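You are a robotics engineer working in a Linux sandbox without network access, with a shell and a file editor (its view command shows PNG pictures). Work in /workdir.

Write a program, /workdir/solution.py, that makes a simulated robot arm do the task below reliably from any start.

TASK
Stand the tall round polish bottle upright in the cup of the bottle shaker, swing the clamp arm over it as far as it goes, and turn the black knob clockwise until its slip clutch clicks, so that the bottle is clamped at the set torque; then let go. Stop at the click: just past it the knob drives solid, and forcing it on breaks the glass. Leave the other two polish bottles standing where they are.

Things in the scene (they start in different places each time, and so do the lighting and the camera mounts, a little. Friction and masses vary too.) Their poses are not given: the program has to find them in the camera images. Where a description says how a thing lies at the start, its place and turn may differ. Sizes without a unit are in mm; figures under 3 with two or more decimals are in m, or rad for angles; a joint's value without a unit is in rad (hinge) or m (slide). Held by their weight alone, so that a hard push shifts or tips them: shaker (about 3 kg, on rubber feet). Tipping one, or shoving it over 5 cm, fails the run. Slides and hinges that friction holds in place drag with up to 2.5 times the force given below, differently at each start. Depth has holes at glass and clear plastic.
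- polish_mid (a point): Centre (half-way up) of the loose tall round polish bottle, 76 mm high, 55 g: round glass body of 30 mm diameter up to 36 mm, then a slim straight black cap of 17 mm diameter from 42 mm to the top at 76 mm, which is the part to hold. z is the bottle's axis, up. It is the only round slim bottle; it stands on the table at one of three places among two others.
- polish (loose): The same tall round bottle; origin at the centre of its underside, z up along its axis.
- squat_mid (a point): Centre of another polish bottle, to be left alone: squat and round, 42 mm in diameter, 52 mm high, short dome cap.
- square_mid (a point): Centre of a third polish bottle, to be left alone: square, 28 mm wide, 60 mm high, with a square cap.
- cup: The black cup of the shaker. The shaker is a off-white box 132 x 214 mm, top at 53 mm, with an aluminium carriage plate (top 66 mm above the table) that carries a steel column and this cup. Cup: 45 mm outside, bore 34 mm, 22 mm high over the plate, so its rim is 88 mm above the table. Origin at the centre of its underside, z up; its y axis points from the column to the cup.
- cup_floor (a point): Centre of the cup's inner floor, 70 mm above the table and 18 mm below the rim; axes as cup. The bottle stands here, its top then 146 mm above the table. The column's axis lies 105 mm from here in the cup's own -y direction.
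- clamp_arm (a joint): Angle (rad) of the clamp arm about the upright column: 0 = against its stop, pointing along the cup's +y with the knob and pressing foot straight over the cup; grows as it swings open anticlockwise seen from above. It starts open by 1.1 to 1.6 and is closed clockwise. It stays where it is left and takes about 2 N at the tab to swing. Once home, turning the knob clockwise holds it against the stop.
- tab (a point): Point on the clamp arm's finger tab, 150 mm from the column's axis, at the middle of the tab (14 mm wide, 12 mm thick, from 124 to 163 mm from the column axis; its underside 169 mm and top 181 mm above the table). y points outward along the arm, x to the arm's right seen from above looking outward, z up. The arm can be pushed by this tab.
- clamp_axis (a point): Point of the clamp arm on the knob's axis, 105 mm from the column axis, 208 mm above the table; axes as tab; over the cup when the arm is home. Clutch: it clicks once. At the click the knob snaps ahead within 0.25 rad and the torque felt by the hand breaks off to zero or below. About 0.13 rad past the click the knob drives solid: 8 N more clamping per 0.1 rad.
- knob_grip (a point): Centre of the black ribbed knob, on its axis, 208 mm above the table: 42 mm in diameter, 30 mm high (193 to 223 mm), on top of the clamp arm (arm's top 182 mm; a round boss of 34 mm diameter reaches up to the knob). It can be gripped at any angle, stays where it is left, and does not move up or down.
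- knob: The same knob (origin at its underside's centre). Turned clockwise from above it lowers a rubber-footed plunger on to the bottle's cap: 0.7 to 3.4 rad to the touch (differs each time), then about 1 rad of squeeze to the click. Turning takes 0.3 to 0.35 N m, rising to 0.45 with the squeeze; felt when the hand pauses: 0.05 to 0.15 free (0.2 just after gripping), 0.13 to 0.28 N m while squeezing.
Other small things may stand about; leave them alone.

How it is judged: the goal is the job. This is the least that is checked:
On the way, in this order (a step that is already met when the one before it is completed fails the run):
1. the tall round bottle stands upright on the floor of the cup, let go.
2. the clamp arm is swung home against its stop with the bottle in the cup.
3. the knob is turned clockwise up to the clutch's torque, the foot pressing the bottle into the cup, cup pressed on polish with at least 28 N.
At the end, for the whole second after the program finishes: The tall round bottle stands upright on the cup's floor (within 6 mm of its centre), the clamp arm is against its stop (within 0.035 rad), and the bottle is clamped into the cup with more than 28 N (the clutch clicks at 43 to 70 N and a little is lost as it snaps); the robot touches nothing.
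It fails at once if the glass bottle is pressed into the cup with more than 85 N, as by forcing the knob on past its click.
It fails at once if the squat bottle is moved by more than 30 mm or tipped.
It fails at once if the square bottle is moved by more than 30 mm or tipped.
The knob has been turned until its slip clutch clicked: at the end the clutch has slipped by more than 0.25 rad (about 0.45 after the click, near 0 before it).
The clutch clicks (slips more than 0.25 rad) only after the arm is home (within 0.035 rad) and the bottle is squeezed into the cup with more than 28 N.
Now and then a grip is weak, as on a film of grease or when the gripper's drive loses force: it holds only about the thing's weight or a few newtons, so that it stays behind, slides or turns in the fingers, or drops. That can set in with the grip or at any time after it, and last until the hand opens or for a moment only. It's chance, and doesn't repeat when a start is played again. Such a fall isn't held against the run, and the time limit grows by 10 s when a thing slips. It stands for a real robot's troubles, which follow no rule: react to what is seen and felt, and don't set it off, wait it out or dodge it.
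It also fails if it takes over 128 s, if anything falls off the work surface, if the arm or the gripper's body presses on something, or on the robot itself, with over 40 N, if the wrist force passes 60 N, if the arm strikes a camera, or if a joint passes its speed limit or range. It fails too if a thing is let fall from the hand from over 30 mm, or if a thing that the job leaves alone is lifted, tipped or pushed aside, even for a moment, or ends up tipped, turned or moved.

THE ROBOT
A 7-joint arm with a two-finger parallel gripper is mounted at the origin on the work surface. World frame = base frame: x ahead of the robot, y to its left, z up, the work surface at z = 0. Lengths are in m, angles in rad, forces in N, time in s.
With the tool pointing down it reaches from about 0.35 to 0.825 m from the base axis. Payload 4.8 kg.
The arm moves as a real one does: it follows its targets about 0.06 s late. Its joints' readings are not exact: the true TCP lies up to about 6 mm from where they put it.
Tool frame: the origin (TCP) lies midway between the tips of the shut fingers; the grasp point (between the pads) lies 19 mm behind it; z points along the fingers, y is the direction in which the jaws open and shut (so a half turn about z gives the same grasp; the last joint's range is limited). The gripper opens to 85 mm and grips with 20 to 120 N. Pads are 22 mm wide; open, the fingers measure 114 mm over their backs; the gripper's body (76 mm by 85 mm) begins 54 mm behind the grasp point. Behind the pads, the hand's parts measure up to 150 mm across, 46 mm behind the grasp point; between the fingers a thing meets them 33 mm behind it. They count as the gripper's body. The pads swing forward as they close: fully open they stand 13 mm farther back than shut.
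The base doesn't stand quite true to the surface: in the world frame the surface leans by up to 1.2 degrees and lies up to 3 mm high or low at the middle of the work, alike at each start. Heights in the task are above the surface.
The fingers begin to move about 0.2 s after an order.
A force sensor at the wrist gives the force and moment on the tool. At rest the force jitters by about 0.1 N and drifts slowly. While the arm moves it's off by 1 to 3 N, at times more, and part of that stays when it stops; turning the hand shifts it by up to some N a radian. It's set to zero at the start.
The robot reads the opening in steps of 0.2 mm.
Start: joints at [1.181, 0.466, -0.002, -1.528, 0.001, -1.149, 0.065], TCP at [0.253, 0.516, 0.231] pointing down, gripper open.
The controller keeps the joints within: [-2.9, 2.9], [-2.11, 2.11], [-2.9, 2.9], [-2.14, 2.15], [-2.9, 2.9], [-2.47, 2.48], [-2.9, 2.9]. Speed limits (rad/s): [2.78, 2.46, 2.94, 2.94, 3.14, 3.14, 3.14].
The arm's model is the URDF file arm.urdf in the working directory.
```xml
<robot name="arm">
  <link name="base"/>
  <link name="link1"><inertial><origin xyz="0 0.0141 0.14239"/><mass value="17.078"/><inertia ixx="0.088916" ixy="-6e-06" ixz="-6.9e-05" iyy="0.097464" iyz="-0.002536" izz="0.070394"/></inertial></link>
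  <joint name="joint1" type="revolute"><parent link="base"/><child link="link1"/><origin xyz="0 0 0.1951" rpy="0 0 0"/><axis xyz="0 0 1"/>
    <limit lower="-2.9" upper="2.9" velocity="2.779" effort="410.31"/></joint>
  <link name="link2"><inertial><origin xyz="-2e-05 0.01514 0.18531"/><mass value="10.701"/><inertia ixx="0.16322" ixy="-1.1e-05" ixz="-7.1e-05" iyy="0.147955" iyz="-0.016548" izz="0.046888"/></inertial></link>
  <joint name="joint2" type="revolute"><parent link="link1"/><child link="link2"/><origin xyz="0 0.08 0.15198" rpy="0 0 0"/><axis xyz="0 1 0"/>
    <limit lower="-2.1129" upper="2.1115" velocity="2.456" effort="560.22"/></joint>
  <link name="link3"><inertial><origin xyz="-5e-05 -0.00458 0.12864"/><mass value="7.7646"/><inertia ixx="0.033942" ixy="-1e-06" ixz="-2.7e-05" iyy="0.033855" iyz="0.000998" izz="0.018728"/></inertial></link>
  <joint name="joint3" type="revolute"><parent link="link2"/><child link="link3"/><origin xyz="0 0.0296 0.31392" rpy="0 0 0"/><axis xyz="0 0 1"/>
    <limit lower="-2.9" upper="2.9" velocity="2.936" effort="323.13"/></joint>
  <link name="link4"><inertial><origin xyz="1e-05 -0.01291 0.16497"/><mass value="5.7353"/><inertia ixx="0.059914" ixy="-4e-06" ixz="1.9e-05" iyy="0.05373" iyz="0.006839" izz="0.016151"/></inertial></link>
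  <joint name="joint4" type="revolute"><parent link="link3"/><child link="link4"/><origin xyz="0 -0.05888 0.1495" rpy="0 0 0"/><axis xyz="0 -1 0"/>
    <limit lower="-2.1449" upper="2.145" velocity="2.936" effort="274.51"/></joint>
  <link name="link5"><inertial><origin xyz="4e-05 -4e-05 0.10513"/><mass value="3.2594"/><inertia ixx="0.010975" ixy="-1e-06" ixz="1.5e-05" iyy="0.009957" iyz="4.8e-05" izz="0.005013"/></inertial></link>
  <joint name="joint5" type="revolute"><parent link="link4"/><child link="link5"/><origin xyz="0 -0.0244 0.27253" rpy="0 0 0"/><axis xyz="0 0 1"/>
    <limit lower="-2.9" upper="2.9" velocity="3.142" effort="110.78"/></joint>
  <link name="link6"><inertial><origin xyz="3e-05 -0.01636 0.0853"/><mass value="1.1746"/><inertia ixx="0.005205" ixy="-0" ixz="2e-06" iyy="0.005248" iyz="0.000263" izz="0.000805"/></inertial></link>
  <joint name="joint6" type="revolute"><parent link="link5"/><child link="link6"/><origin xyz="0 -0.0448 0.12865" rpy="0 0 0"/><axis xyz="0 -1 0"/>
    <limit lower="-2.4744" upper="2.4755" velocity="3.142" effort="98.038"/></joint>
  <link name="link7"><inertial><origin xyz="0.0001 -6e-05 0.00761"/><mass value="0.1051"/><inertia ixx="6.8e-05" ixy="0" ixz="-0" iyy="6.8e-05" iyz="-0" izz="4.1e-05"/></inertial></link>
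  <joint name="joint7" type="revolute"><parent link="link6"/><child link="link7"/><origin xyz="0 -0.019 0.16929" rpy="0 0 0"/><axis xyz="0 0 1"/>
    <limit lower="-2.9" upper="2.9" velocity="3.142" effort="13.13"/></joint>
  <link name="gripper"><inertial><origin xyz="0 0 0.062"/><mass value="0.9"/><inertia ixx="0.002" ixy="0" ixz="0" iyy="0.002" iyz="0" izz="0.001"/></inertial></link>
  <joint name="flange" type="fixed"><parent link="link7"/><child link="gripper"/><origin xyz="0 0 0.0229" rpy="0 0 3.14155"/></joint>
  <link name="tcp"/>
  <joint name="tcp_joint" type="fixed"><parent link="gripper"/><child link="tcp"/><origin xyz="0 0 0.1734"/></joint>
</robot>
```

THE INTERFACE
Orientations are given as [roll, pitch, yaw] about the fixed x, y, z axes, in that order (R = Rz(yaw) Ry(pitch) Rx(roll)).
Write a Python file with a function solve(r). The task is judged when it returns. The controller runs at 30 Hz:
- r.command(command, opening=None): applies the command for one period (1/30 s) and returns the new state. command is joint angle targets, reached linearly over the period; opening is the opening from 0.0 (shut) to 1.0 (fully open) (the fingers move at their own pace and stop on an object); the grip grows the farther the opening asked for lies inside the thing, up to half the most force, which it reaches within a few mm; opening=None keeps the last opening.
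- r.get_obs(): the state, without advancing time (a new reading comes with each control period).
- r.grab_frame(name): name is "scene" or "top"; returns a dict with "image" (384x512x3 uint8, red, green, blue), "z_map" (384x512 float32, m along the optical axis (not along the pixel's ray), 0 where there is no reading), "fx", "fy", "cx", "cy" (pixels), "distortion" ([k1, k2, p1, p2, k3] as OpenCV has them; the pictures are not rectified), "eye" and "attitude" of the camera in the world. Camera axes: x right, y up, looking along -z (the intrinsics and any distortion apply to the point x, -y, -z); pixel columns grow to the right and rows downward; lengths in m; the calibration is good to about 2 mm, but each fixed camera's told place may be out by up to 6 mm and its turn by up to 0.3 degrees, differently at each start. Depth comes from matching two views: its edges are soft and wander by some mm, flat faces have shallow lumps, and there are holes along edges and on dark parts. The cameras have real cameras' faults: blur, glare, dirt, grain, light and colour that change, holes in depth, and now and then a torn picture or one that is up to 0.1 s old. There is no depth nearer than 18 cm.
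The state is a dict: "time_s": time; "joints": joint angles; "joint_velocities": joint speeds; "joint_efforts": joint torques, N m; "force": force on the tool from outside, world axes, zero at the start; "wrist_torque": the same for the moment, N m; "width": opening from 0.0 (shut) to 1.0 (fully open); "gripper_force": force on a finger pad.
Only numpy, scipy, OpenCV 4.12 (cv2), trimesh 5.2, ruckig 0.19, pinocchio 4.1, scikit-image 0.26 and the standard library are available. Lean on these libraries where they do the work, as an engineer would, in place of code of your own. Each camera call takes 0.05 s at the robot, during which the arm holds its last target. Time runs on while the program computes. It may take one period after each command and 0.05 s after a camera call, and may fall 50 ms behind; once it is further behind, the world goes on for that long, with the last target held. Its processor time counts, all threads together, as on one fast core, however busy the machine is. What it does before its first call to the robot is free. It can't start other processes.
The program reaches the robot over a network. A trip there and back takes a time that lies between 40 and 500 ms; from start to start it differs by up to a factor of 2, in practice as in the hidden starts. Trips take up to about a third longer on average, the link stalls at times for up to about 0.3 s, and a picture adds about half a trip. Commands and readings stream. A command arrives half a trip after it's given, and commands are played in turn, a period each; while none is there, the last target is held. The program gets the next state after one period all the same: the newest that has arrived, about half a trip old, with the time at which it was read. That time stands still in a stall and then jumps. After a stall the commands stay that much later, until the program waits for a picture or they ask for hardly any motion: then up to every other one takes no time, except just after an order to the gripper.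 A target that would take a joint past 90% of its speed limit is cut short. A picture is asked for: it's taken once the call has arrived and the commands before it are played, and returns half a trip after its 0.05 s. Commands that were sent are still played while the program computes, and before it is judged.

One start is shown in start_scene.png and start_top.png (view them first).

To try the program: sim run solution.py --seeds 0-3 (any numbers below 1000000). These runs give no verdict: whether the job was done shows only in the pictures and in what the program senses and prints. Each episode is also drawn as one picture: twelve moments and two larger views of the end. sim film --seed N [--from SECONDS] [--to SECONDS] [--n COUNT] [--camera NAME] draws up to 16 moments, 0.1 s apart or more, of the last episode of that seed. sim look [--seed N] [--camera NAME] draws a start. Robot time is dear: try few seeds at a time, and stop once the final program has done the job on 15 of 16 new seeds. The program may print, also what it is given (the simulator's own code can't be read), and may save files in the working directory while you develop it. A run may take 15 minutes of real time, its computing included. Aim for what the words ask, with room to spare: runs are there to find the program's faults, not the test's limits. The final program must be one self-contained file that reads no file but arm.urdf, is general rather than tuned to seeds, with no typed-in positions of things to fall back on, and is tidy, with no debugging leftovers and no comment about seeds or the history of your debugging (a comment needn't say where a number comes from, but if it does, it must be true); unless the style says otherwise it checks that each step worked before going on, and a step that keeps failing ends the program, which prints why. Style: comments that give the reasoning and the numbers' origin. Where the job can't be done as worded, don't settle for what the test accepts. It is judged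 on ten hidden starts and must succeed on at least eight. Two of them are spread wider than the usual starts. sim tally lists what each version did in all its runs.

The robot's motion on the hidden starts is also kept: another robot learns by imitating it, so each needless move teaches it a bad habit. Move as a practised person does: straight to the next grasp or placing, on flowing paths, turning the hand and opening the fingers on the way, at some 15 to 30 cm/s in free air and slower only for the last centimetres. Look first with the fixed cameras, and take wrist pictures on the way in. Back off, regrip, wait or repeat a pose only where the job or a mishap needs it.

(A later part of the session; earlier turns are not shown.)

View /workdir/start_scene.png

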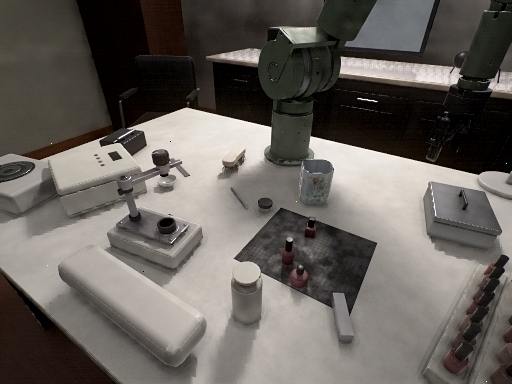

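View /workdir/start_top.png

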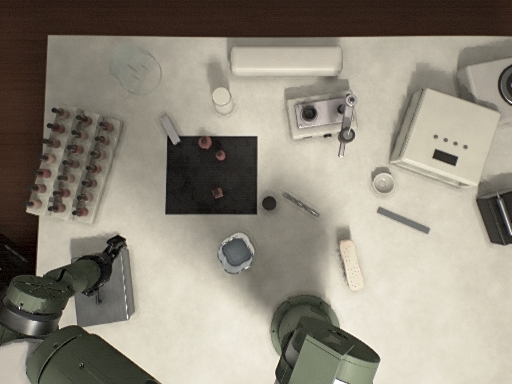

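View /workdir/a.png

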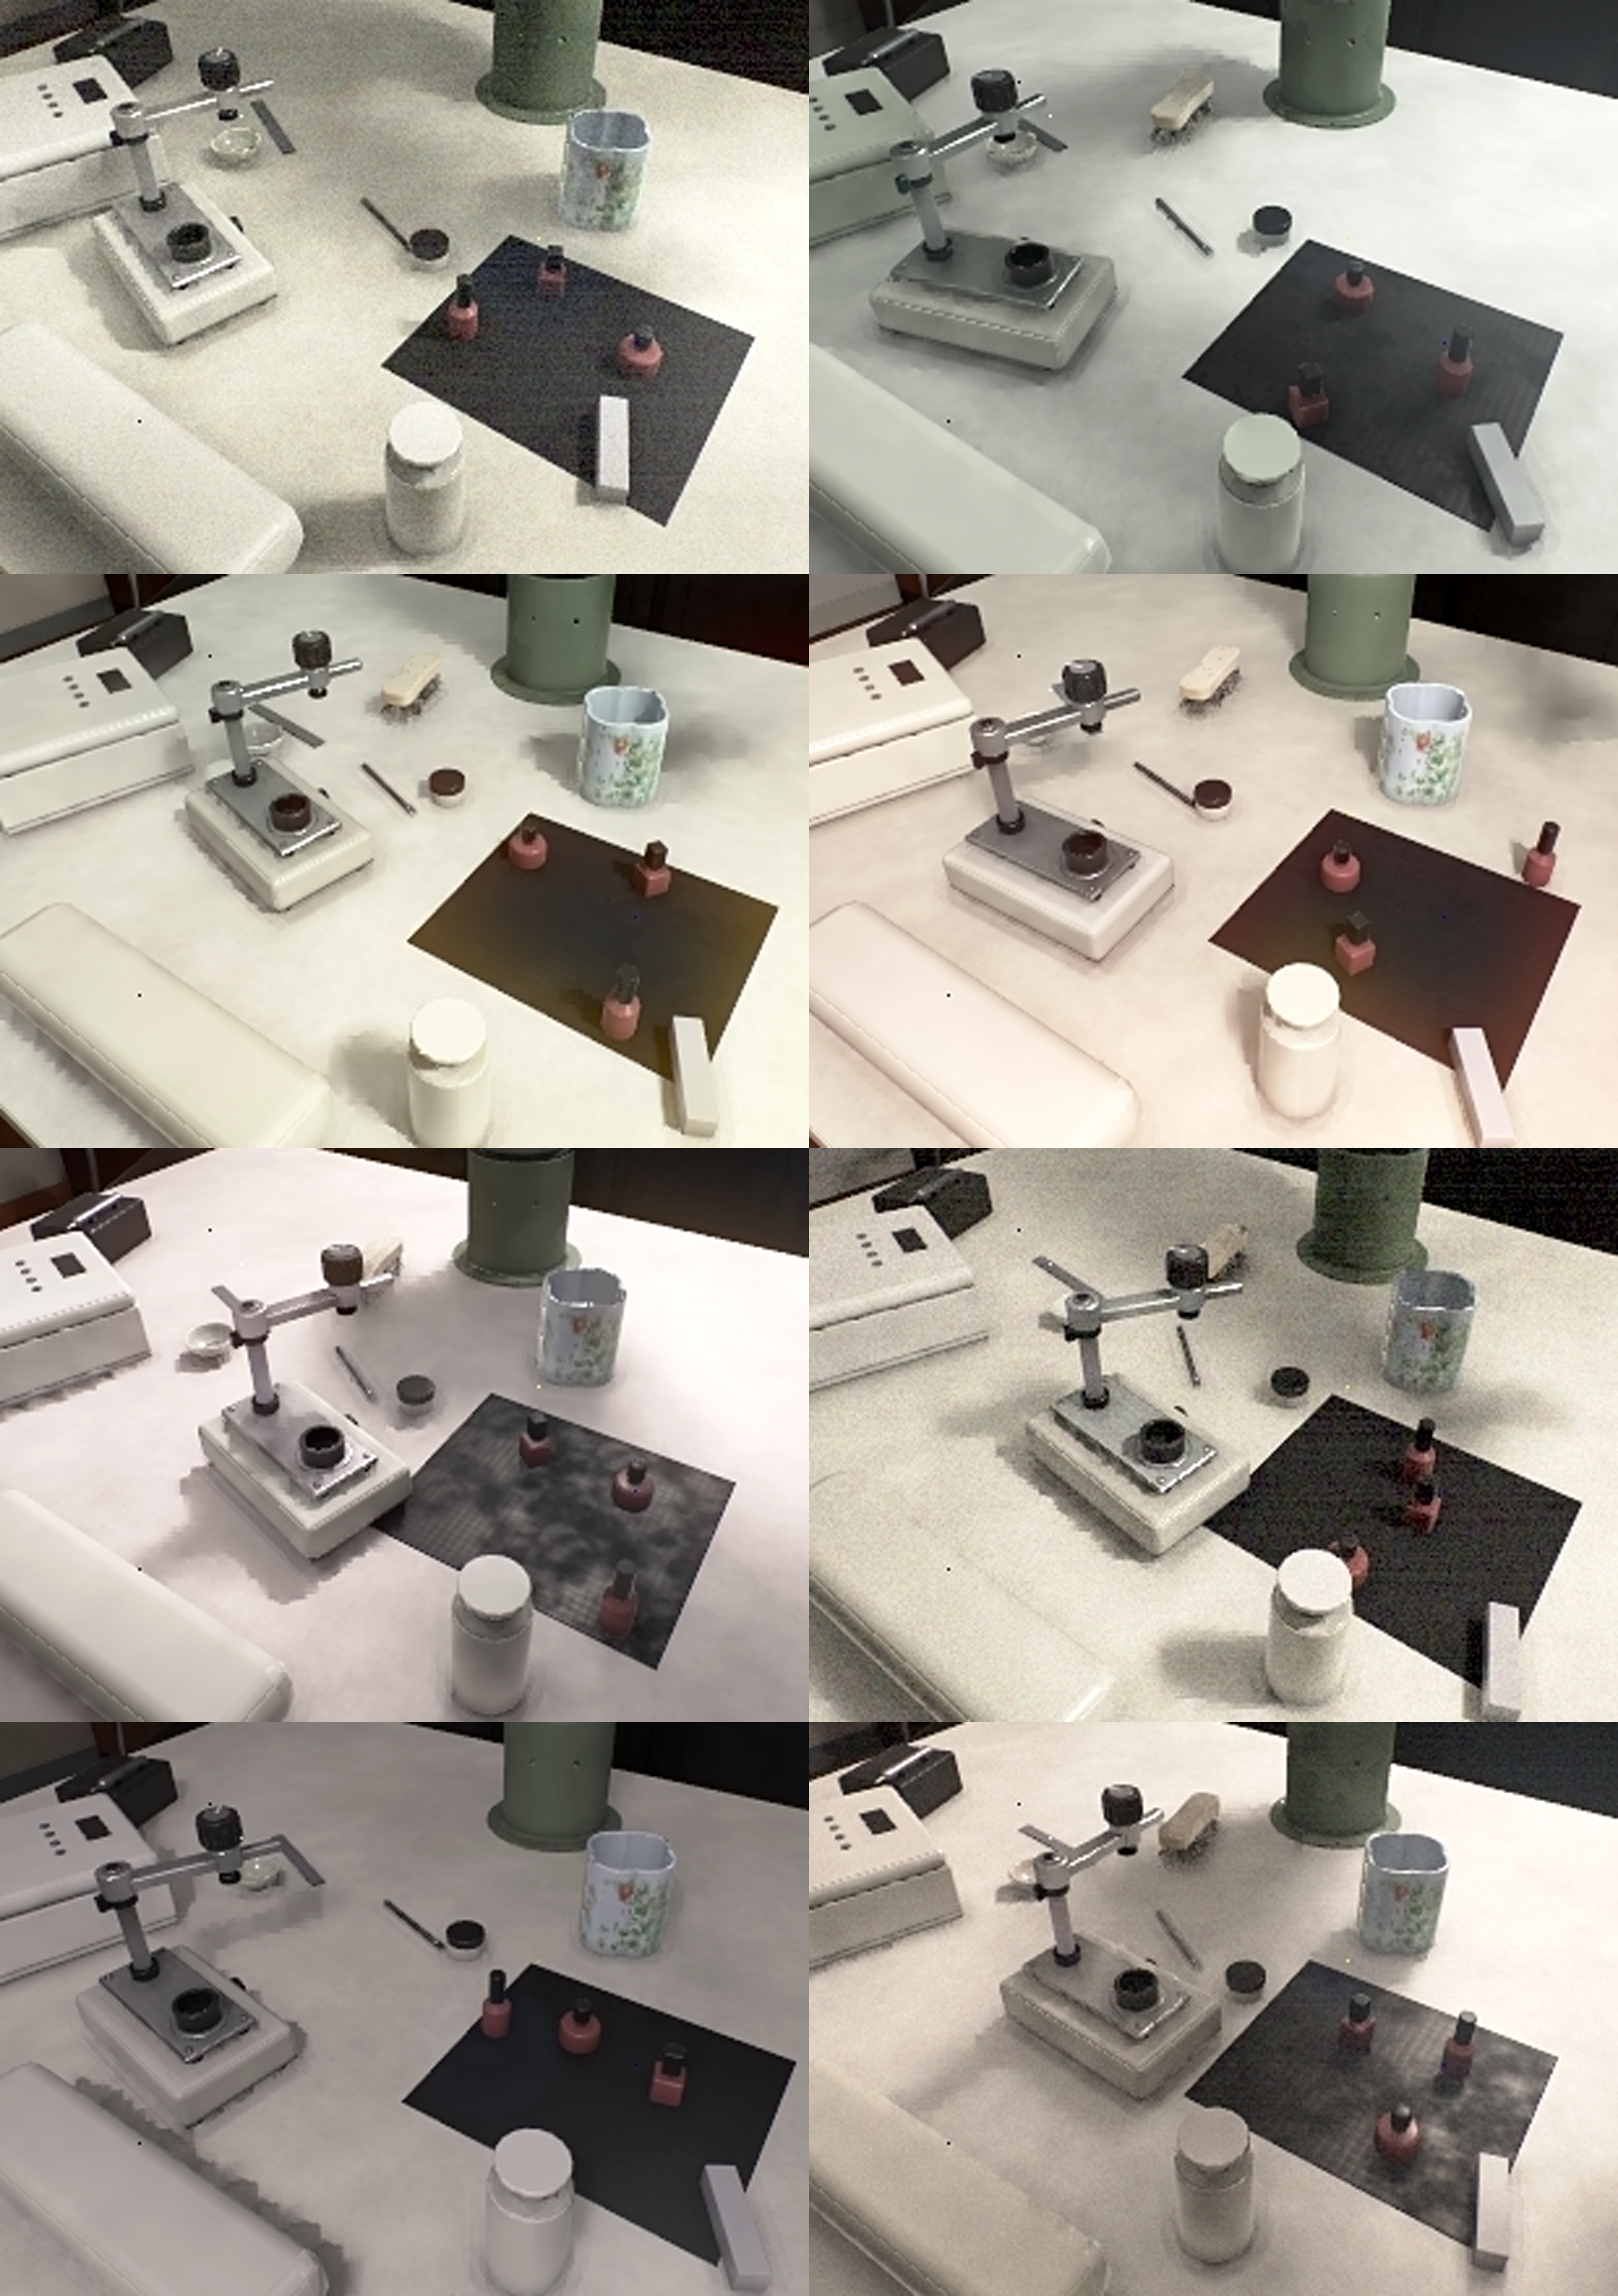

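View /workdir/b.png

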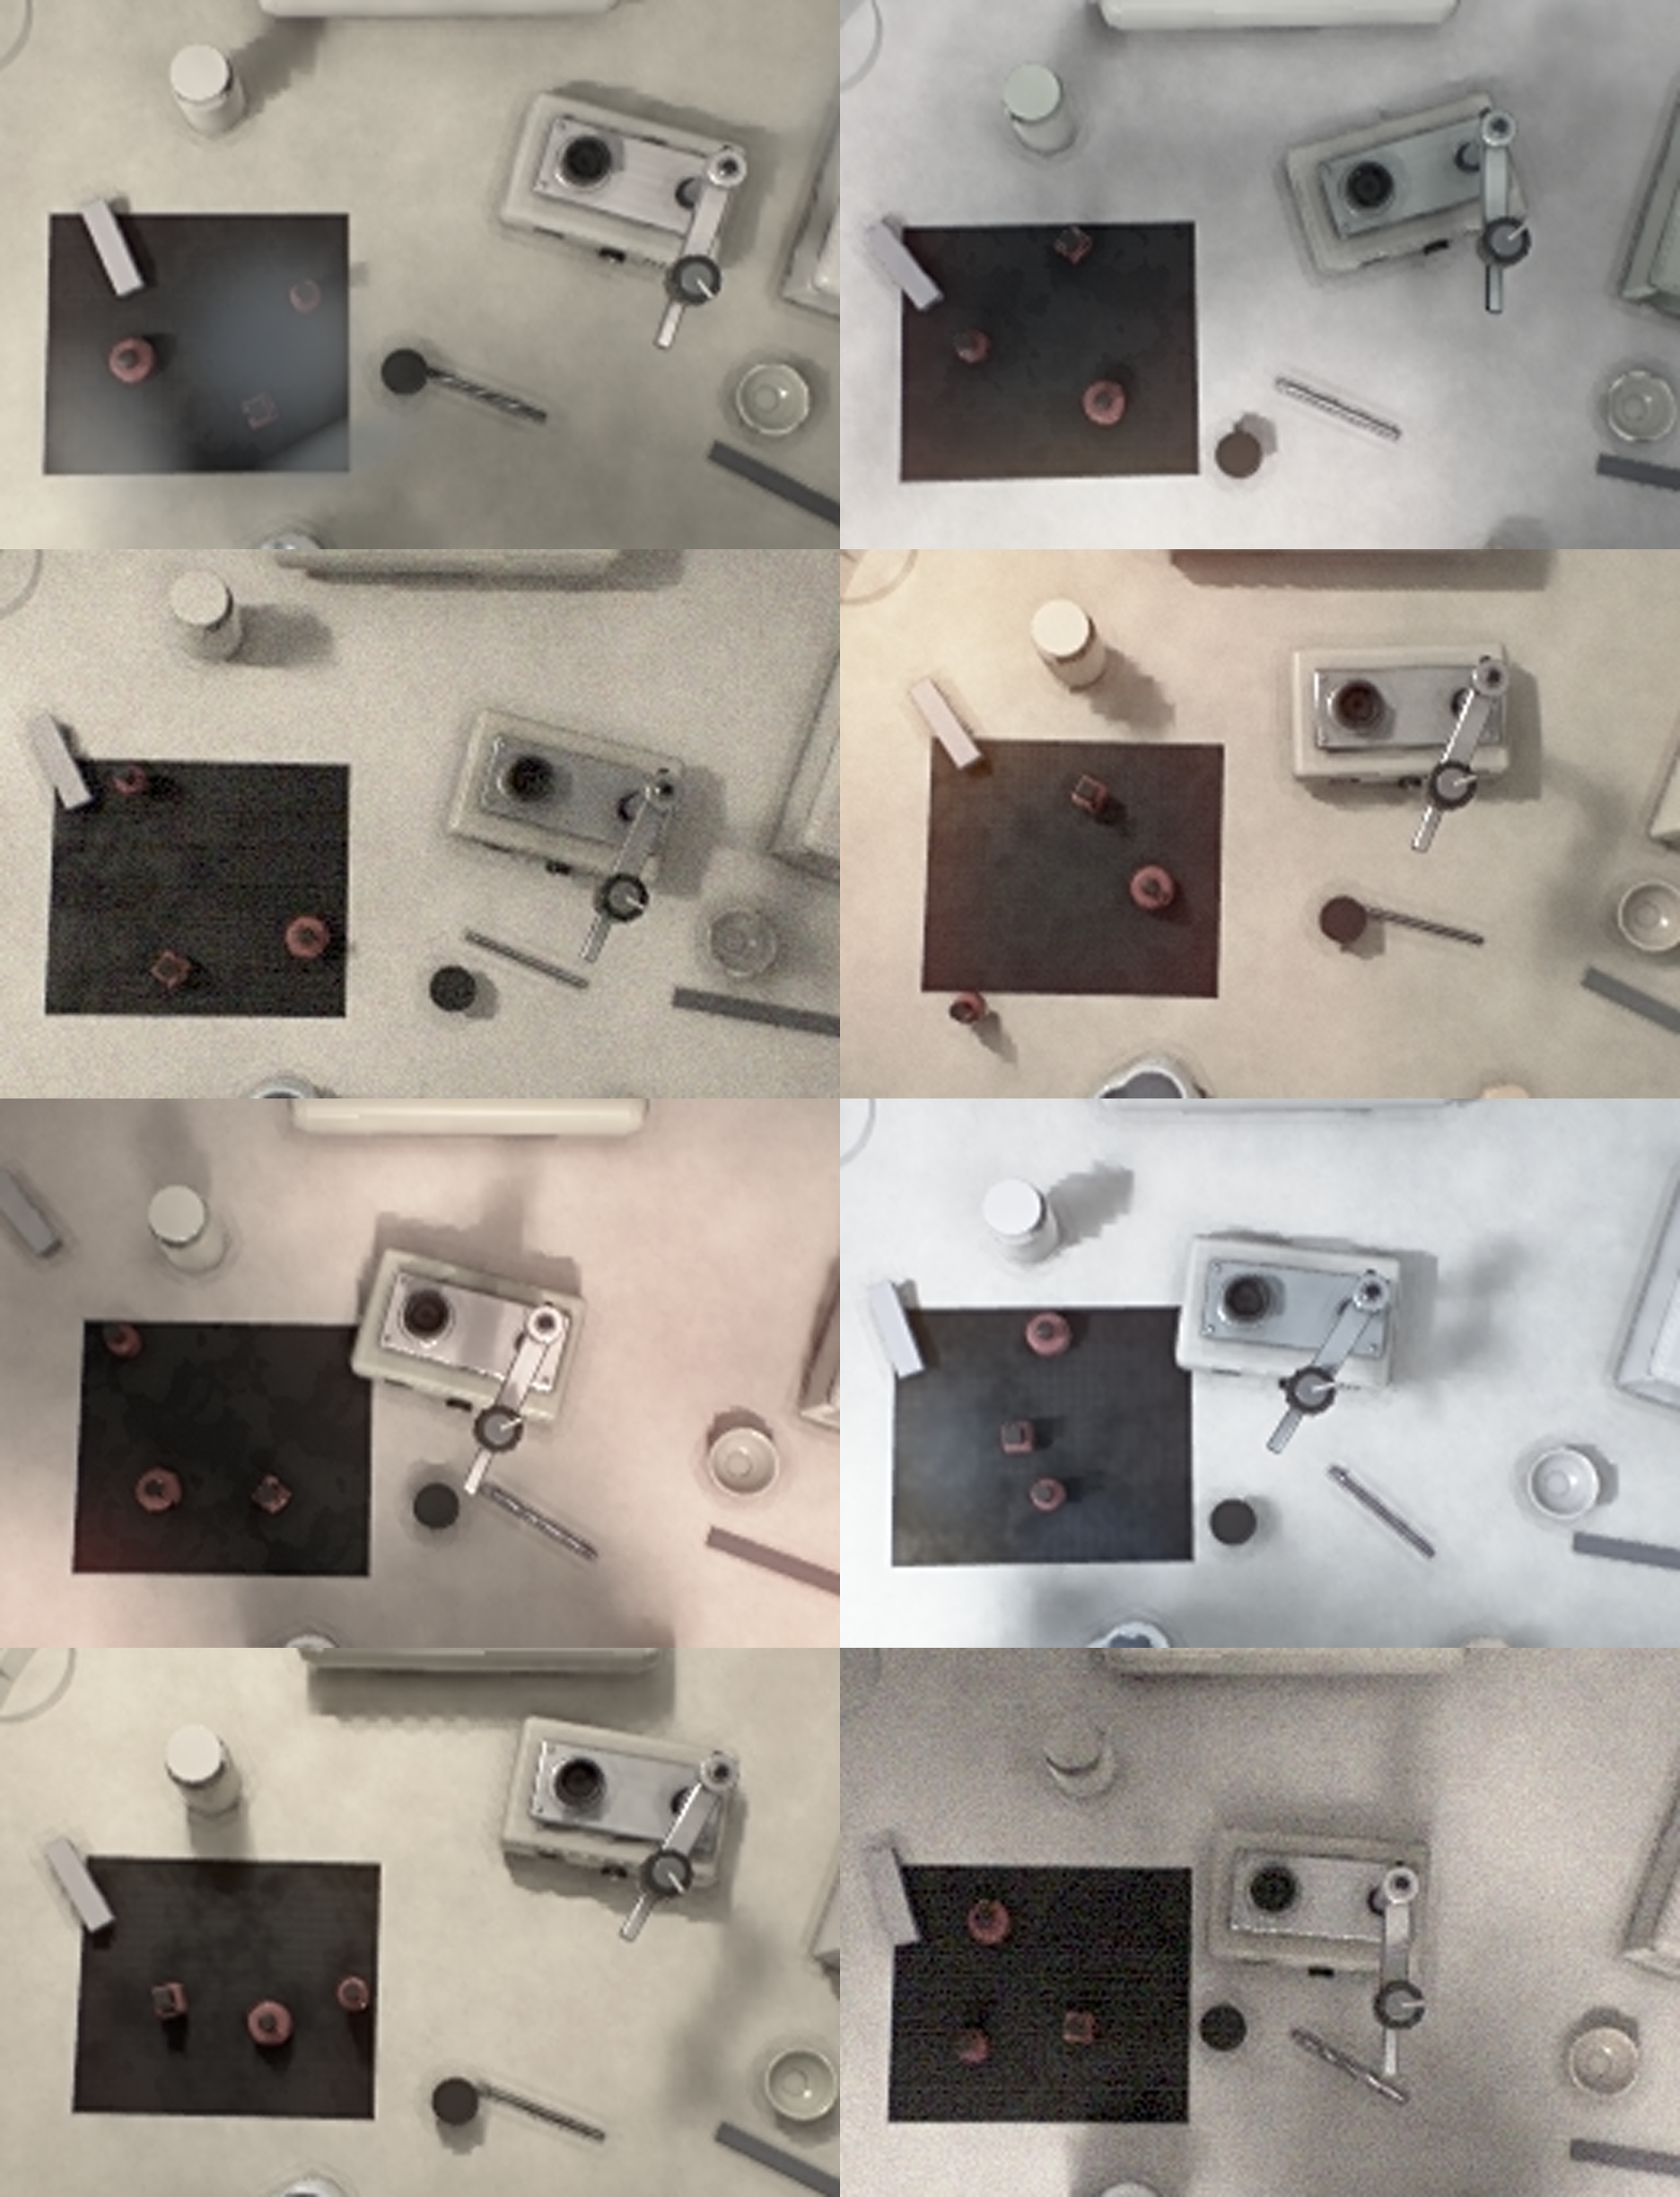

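```bash
cd /workdir; cat > g.py <<'E'
import pickle,numpy as np,cv2,sys
from scipy.spatial.transform import Rotation as Rot
def cloud(f):
    K=np.array([[f['fx'],0,f['cx']],[0,f['fy'],f['cy']],[0,0,1]])
    u,v=np.meshgrid(np.arange(512.),np.arange(384.))
    n=cv2.undistortPoints(np.stack([u,v],-1).reshape(-1,1,2),K,f['distortion']).reshape(384,512,2)
    R=Rot.from_euler('xyz',f['attitude']).as_matrix()@np.diag([1,-1,-1])
    d=np.dstack([n,np.ones((384,512))])@R.T
    return f['eye']+d*f['z_map'][...,None]
out=[]
for k in range(8):
    fr=pickle.load(open(f"data/f{k}.pkl","rb")); row=[]
    for i,(n,f) in enumerate(fr[:4]):
        P=cloud(f); m=(f['z_map']>0)&(P[...,0]>.25)&(P[...,0]<.8)&(abs(P[...,1]-.08)<.35)&(abs(P[...,2])<.03)
        p=P[m]; A=np.c_[p[:,0]-.55,p[:,1]-.08,np.ones(len(p))]; w=np.ones(len(p),bool)
        for t in(.015,.008,.005,.004,.004):
            c=np.linalg.lstsq(A[w],p[w,2],rcond=None)[0]; w=abs(A@c-p[:,2])<t
        print(k,n,np.round(c*1000,1),np.round(np.std((A@c-p[:,2])[w])*1000,2))
        if i<2 and k<3:
            h=P[...,2]-(c[0]*(P[...,0]-.55)+c[1]*(P[...,1]-.08)+c[2])
            d=cv2.applyColorMap(np.clip((h+.01)/.11*255,0,255).astype(np.uint8),cv2.COLORMAP_TURBO); d[f['z_map']==0]=0
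            row.append(cv2.resize(d[130:330,90:400] if i==0 else d[50:250,110:420],None,fx=3,fy=3,interpolation=cv2.INTER_NEAREST))
    if row: out.append(np.hstack(row))
cv2.imwrite('v.png',np.vstack(out))
import pinocchio as pin
m=pin.buildModelFromUrdf('arm.urdf');d=m.createData();q=np.array([1.181, 0.466, -0.002, -1.528, 0.001, -1.149, 0.065])
pin.framesForwardKinematics(m,d,q);print(d.oMf[m.getFrameId('tcp')])
E
python g.py
```

View /workdir/v.png

```text
0 scene [-12.6 -14.9   6. ] 1.61
0 top [ -7.2 -17.2   2. ] 2.17
0 scene [-12.3 -15.    5.9] 1.62
0 top [ -7.7 -17.    2. ] 2.14
1 scene [ -8.  -17.3   1.8] 1.55
1 top [-10.1 -14.1  -6.9] 2.15
1 scene [ -7.5 -16.9   1.6] 1.53
1 top [ -9.2 -13.9  -7.1] 2.16
2 scene [ -8.9 -14.7  -4.2] 1.59
2 top [ -5.7 -19.7   6.5] 2.16
2 scene [ -9.4 -14.9  -4.3] 1.62
2 top [ -5.  -19.6   6.4] 2.14
3 scene [ -6.3 -20.4  -0.9] 1.63
3 top [ -6.4 -20.5   0.4] 2.16
3 scene [ -5.8 -21.3  -0.6] 1.62
3 top [ -7.  -19.6   0.5] 2.15
4 scene [-12.  -19.5   2.6] 1.59
4 top [ -7.3 -15.8 -12.6] 2.16
4 scene [-12.3 -20.    2.6] 1.57
4 top [ -7.6 -17.9 -12.7] 2.16
5 scene [-10.1 -21.2   5.2] 1.59
5 top [ -6.9 -17.7  -9.8] 2.15
5 scene [ -9.9 -21.6   5.2] 1.59
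5 top [ -8.  -18.5 -10.1] 2.16
6 scene [-10.5 -17.6   2.1] 1.57
6 top [ -2.6 -17.8   4.5] 2.14
6 scene [-10.5 -17.7   2.2] 1.58
6 top [ -3.8 -17.8   4.6] 2.15
7 scene [ -4.9 -16.4  -3.5] 1.6
7 top [ -6.5 -20.4  -0. ] 2.16
7 scene [ -5.2 -16.8  -3.5] 1.59
7 top [ -6.3 -20.9  -0.3] 2.16
  R =
    0.441214     0.897402 -0.000549423
    0.897401    -0.441214  -0.00129467
 -0.00140425   7.8171e-05    -0.999999
  p = 0.253222 0.515663 0.230813
```

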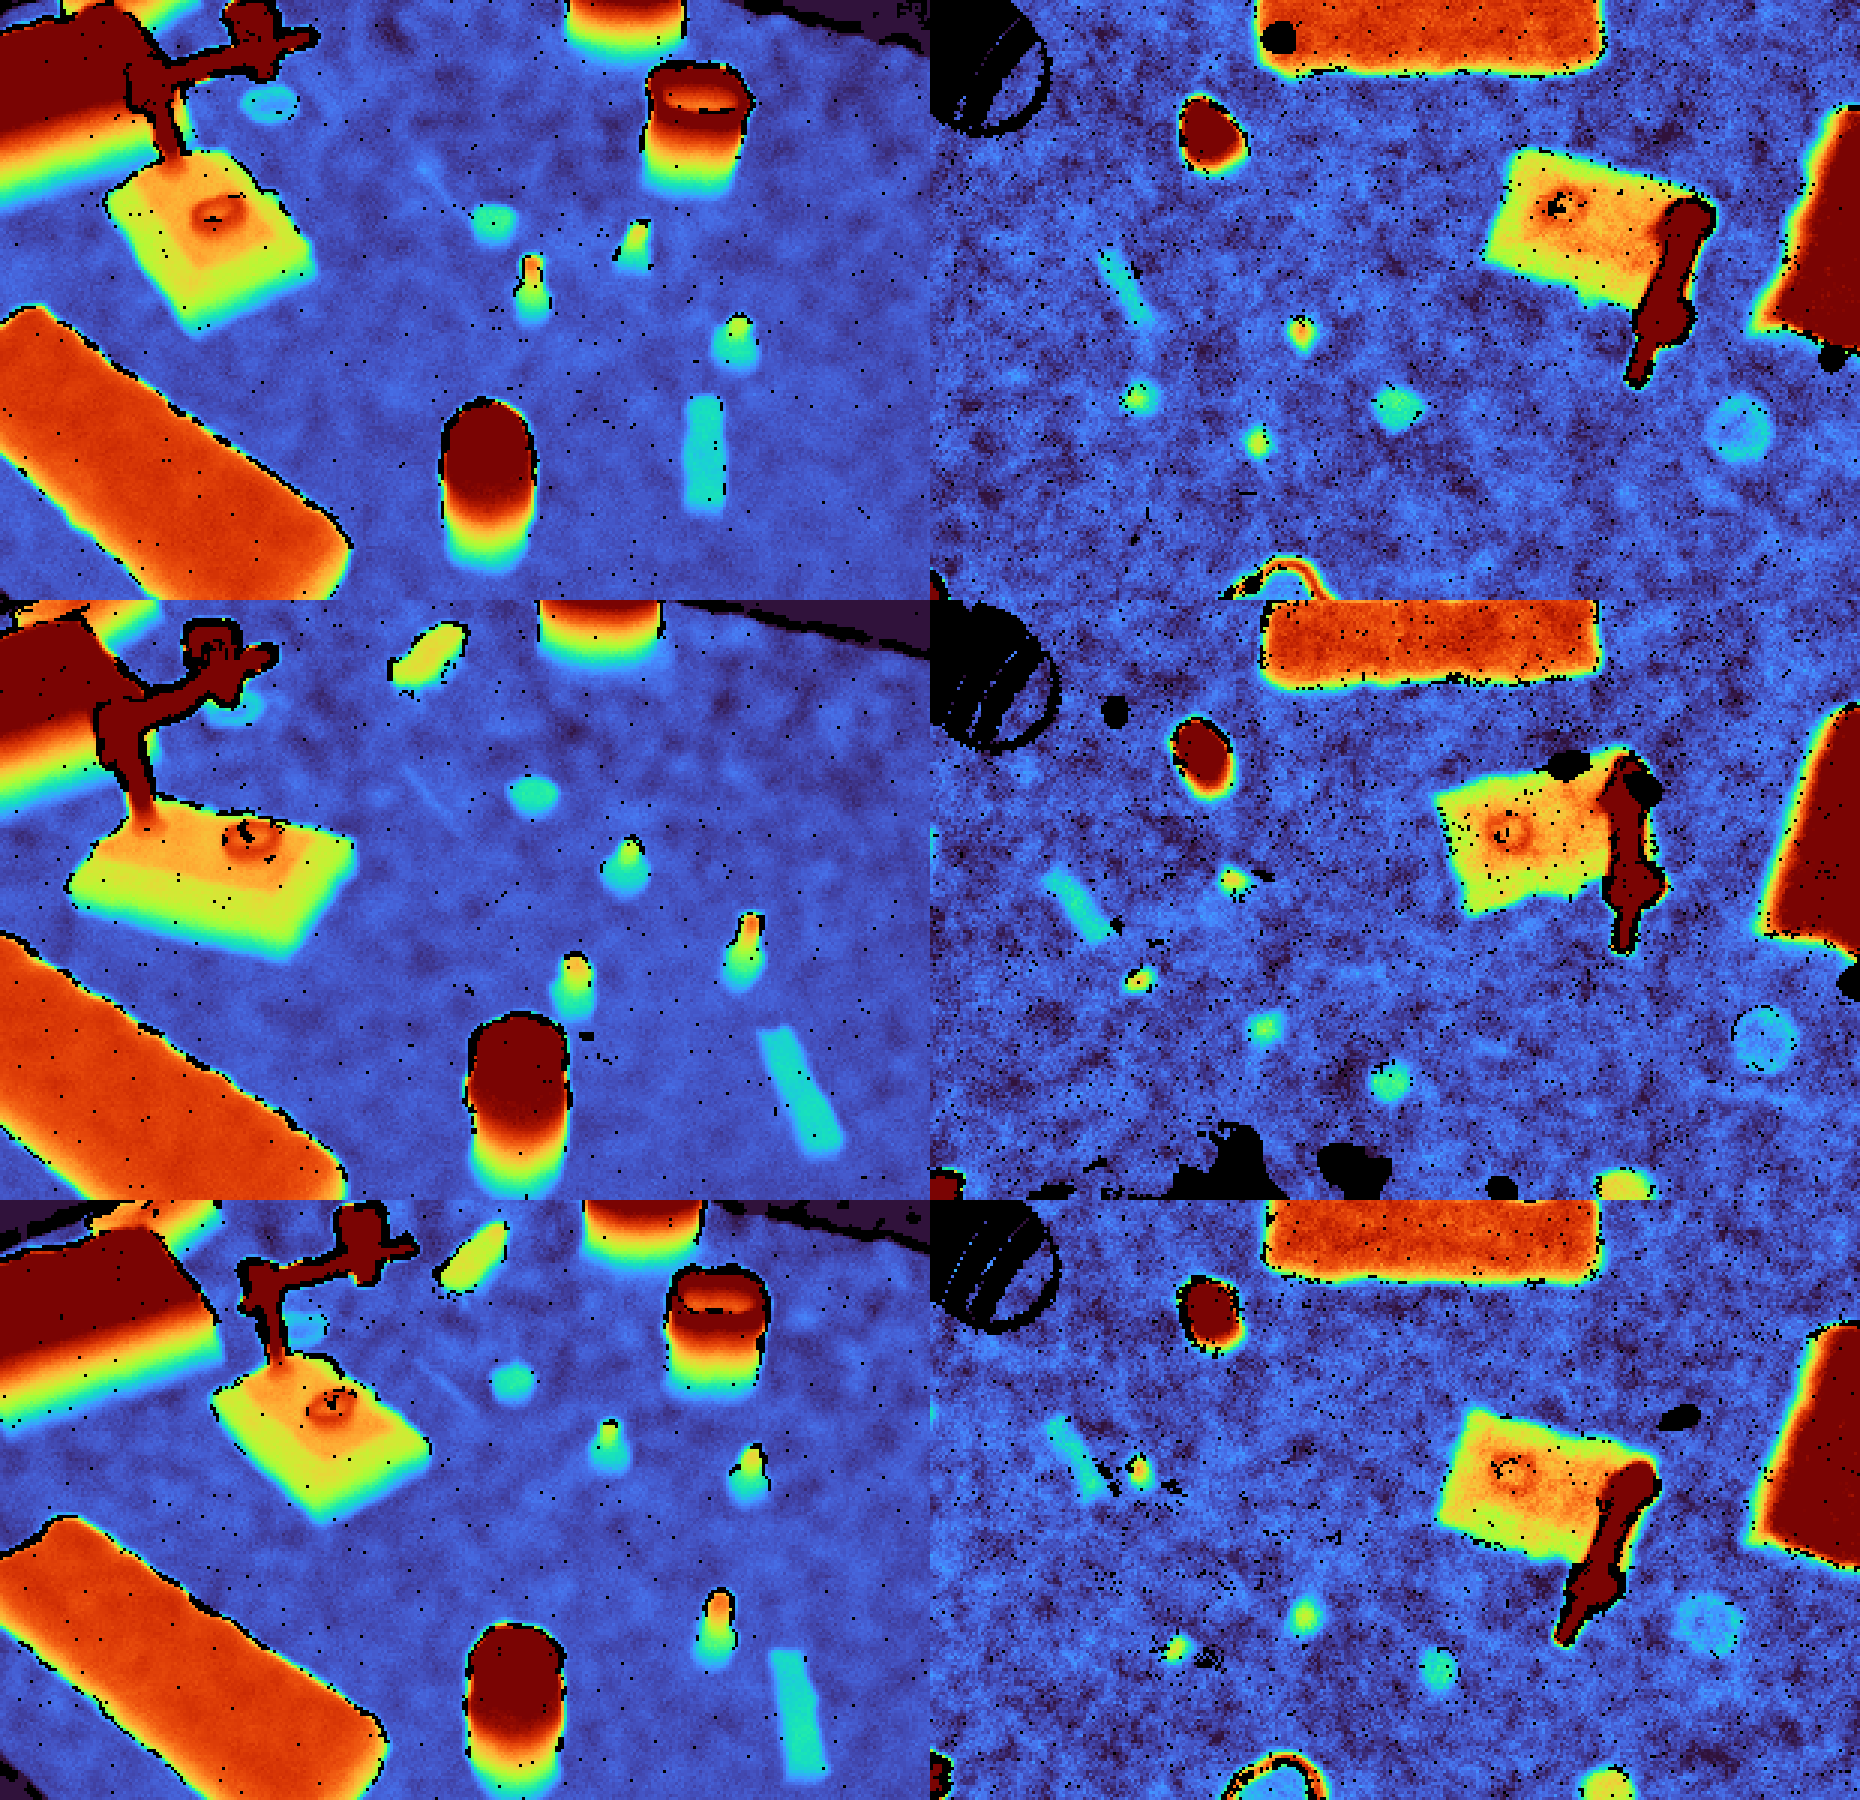

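```bash
cd /workdir; cat > v3.py <<'E'
import pickle,numpy as np,cv2
def avg(k,i): 
    fr=pickle.load(open(f"data/f{k}.pkl","rb")); return np.mean([f['image'] for n,f in fr[i::2]],0)[...,::-1]
def c(k,i,u,v,w=22):
    a=avg(k,i)[v-w:v+w,u-w:u+w]; a=(255*(a/255)**.7).astype(np.uint8)
    return cv2.resize(a,(440,440),interpolation=cv2.INTER_CUBIC)
r=[[c(3,0,371,218),c(3,0,299,252),c(3,0,293,224),c(2,0,328,276)],
   [c(3,0,196,217),c(3,0,196,155),c(3,0,162,190,40),c(1,0,175,210)],
   [c(3,1,179,212),c(3,1,217,146),c(3,1,300,118),c(3,1,330,143)]]
cv2.imwrite('v.png',np.vstack([np.hstack(x) for x in r]))
E
python v3.py
```

View /workdir/v.png

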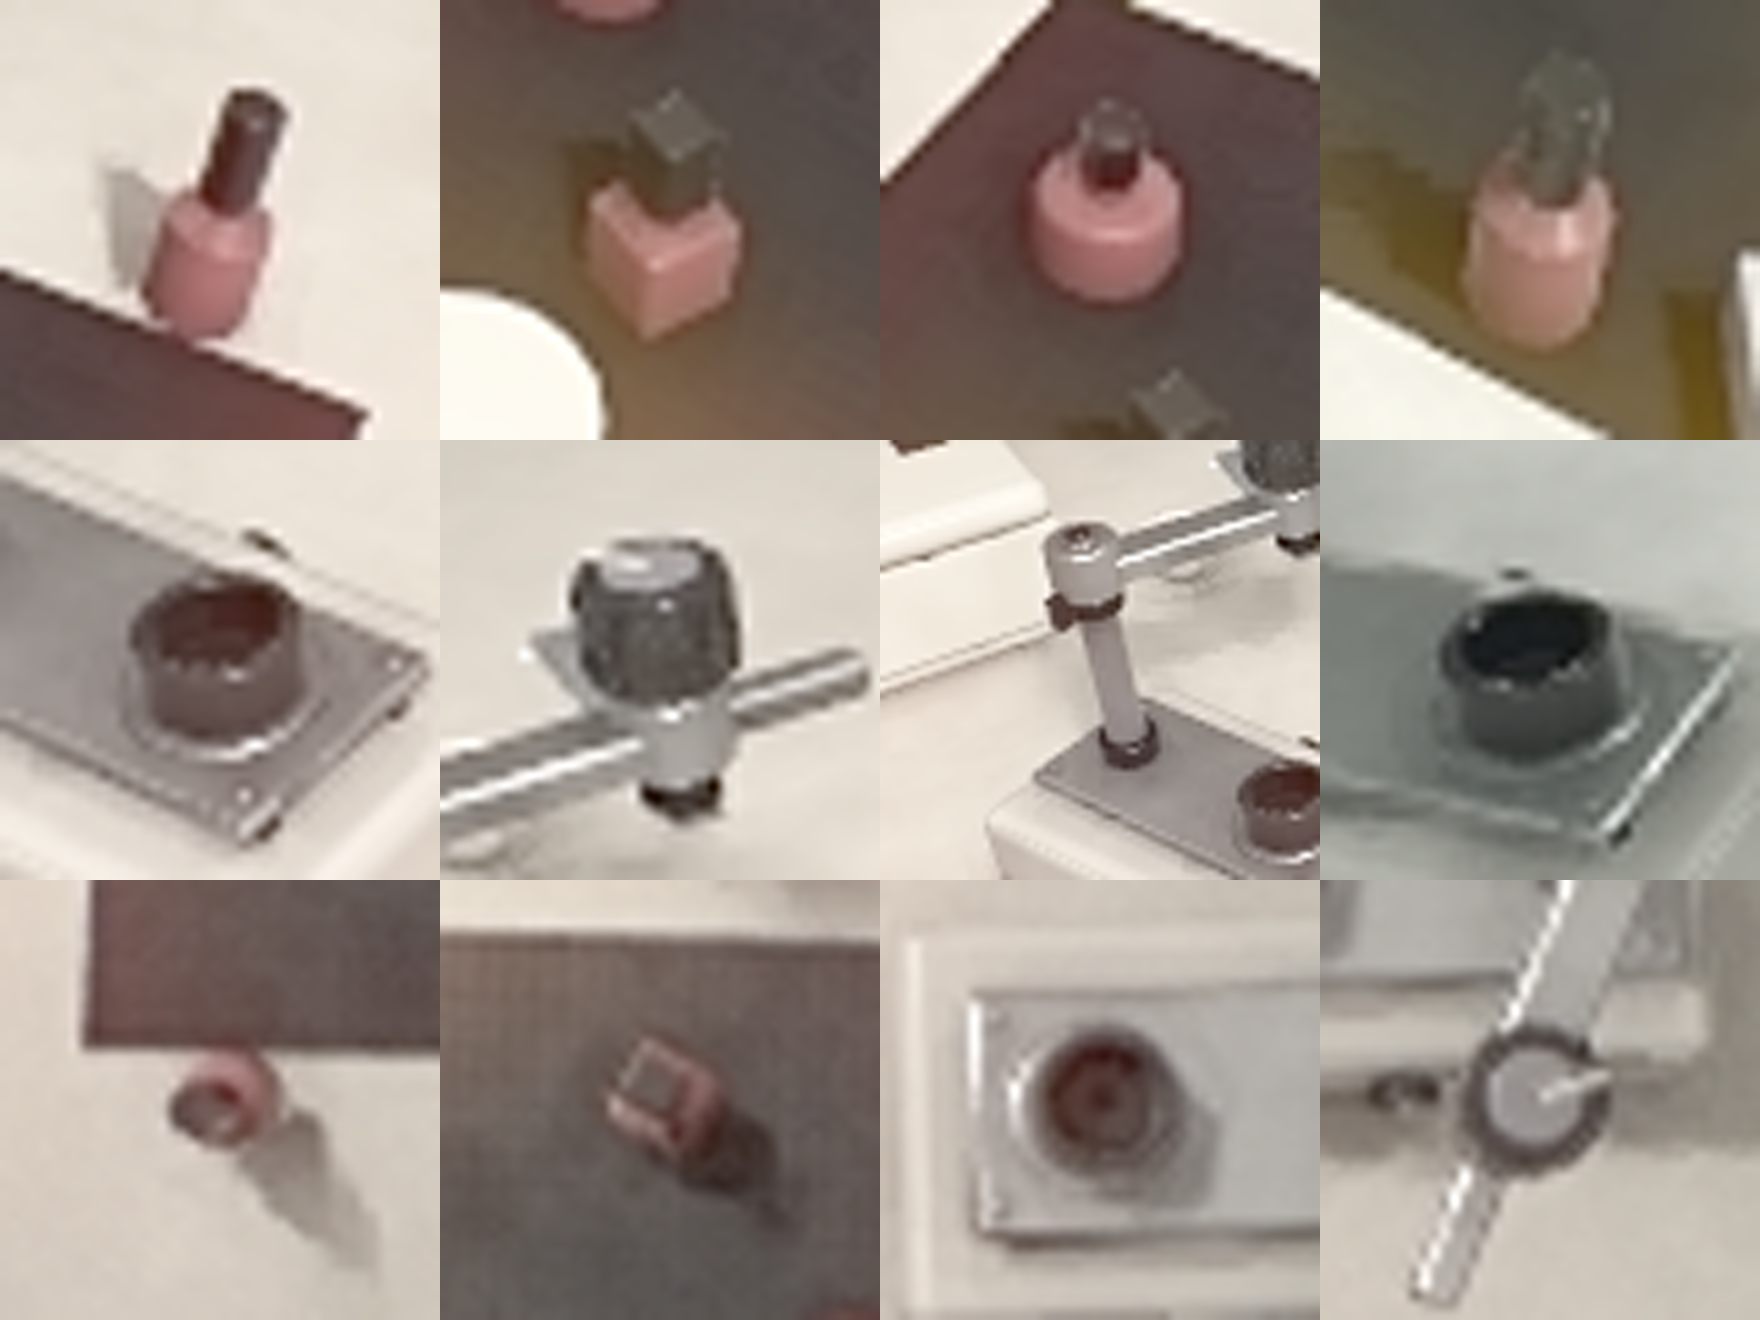

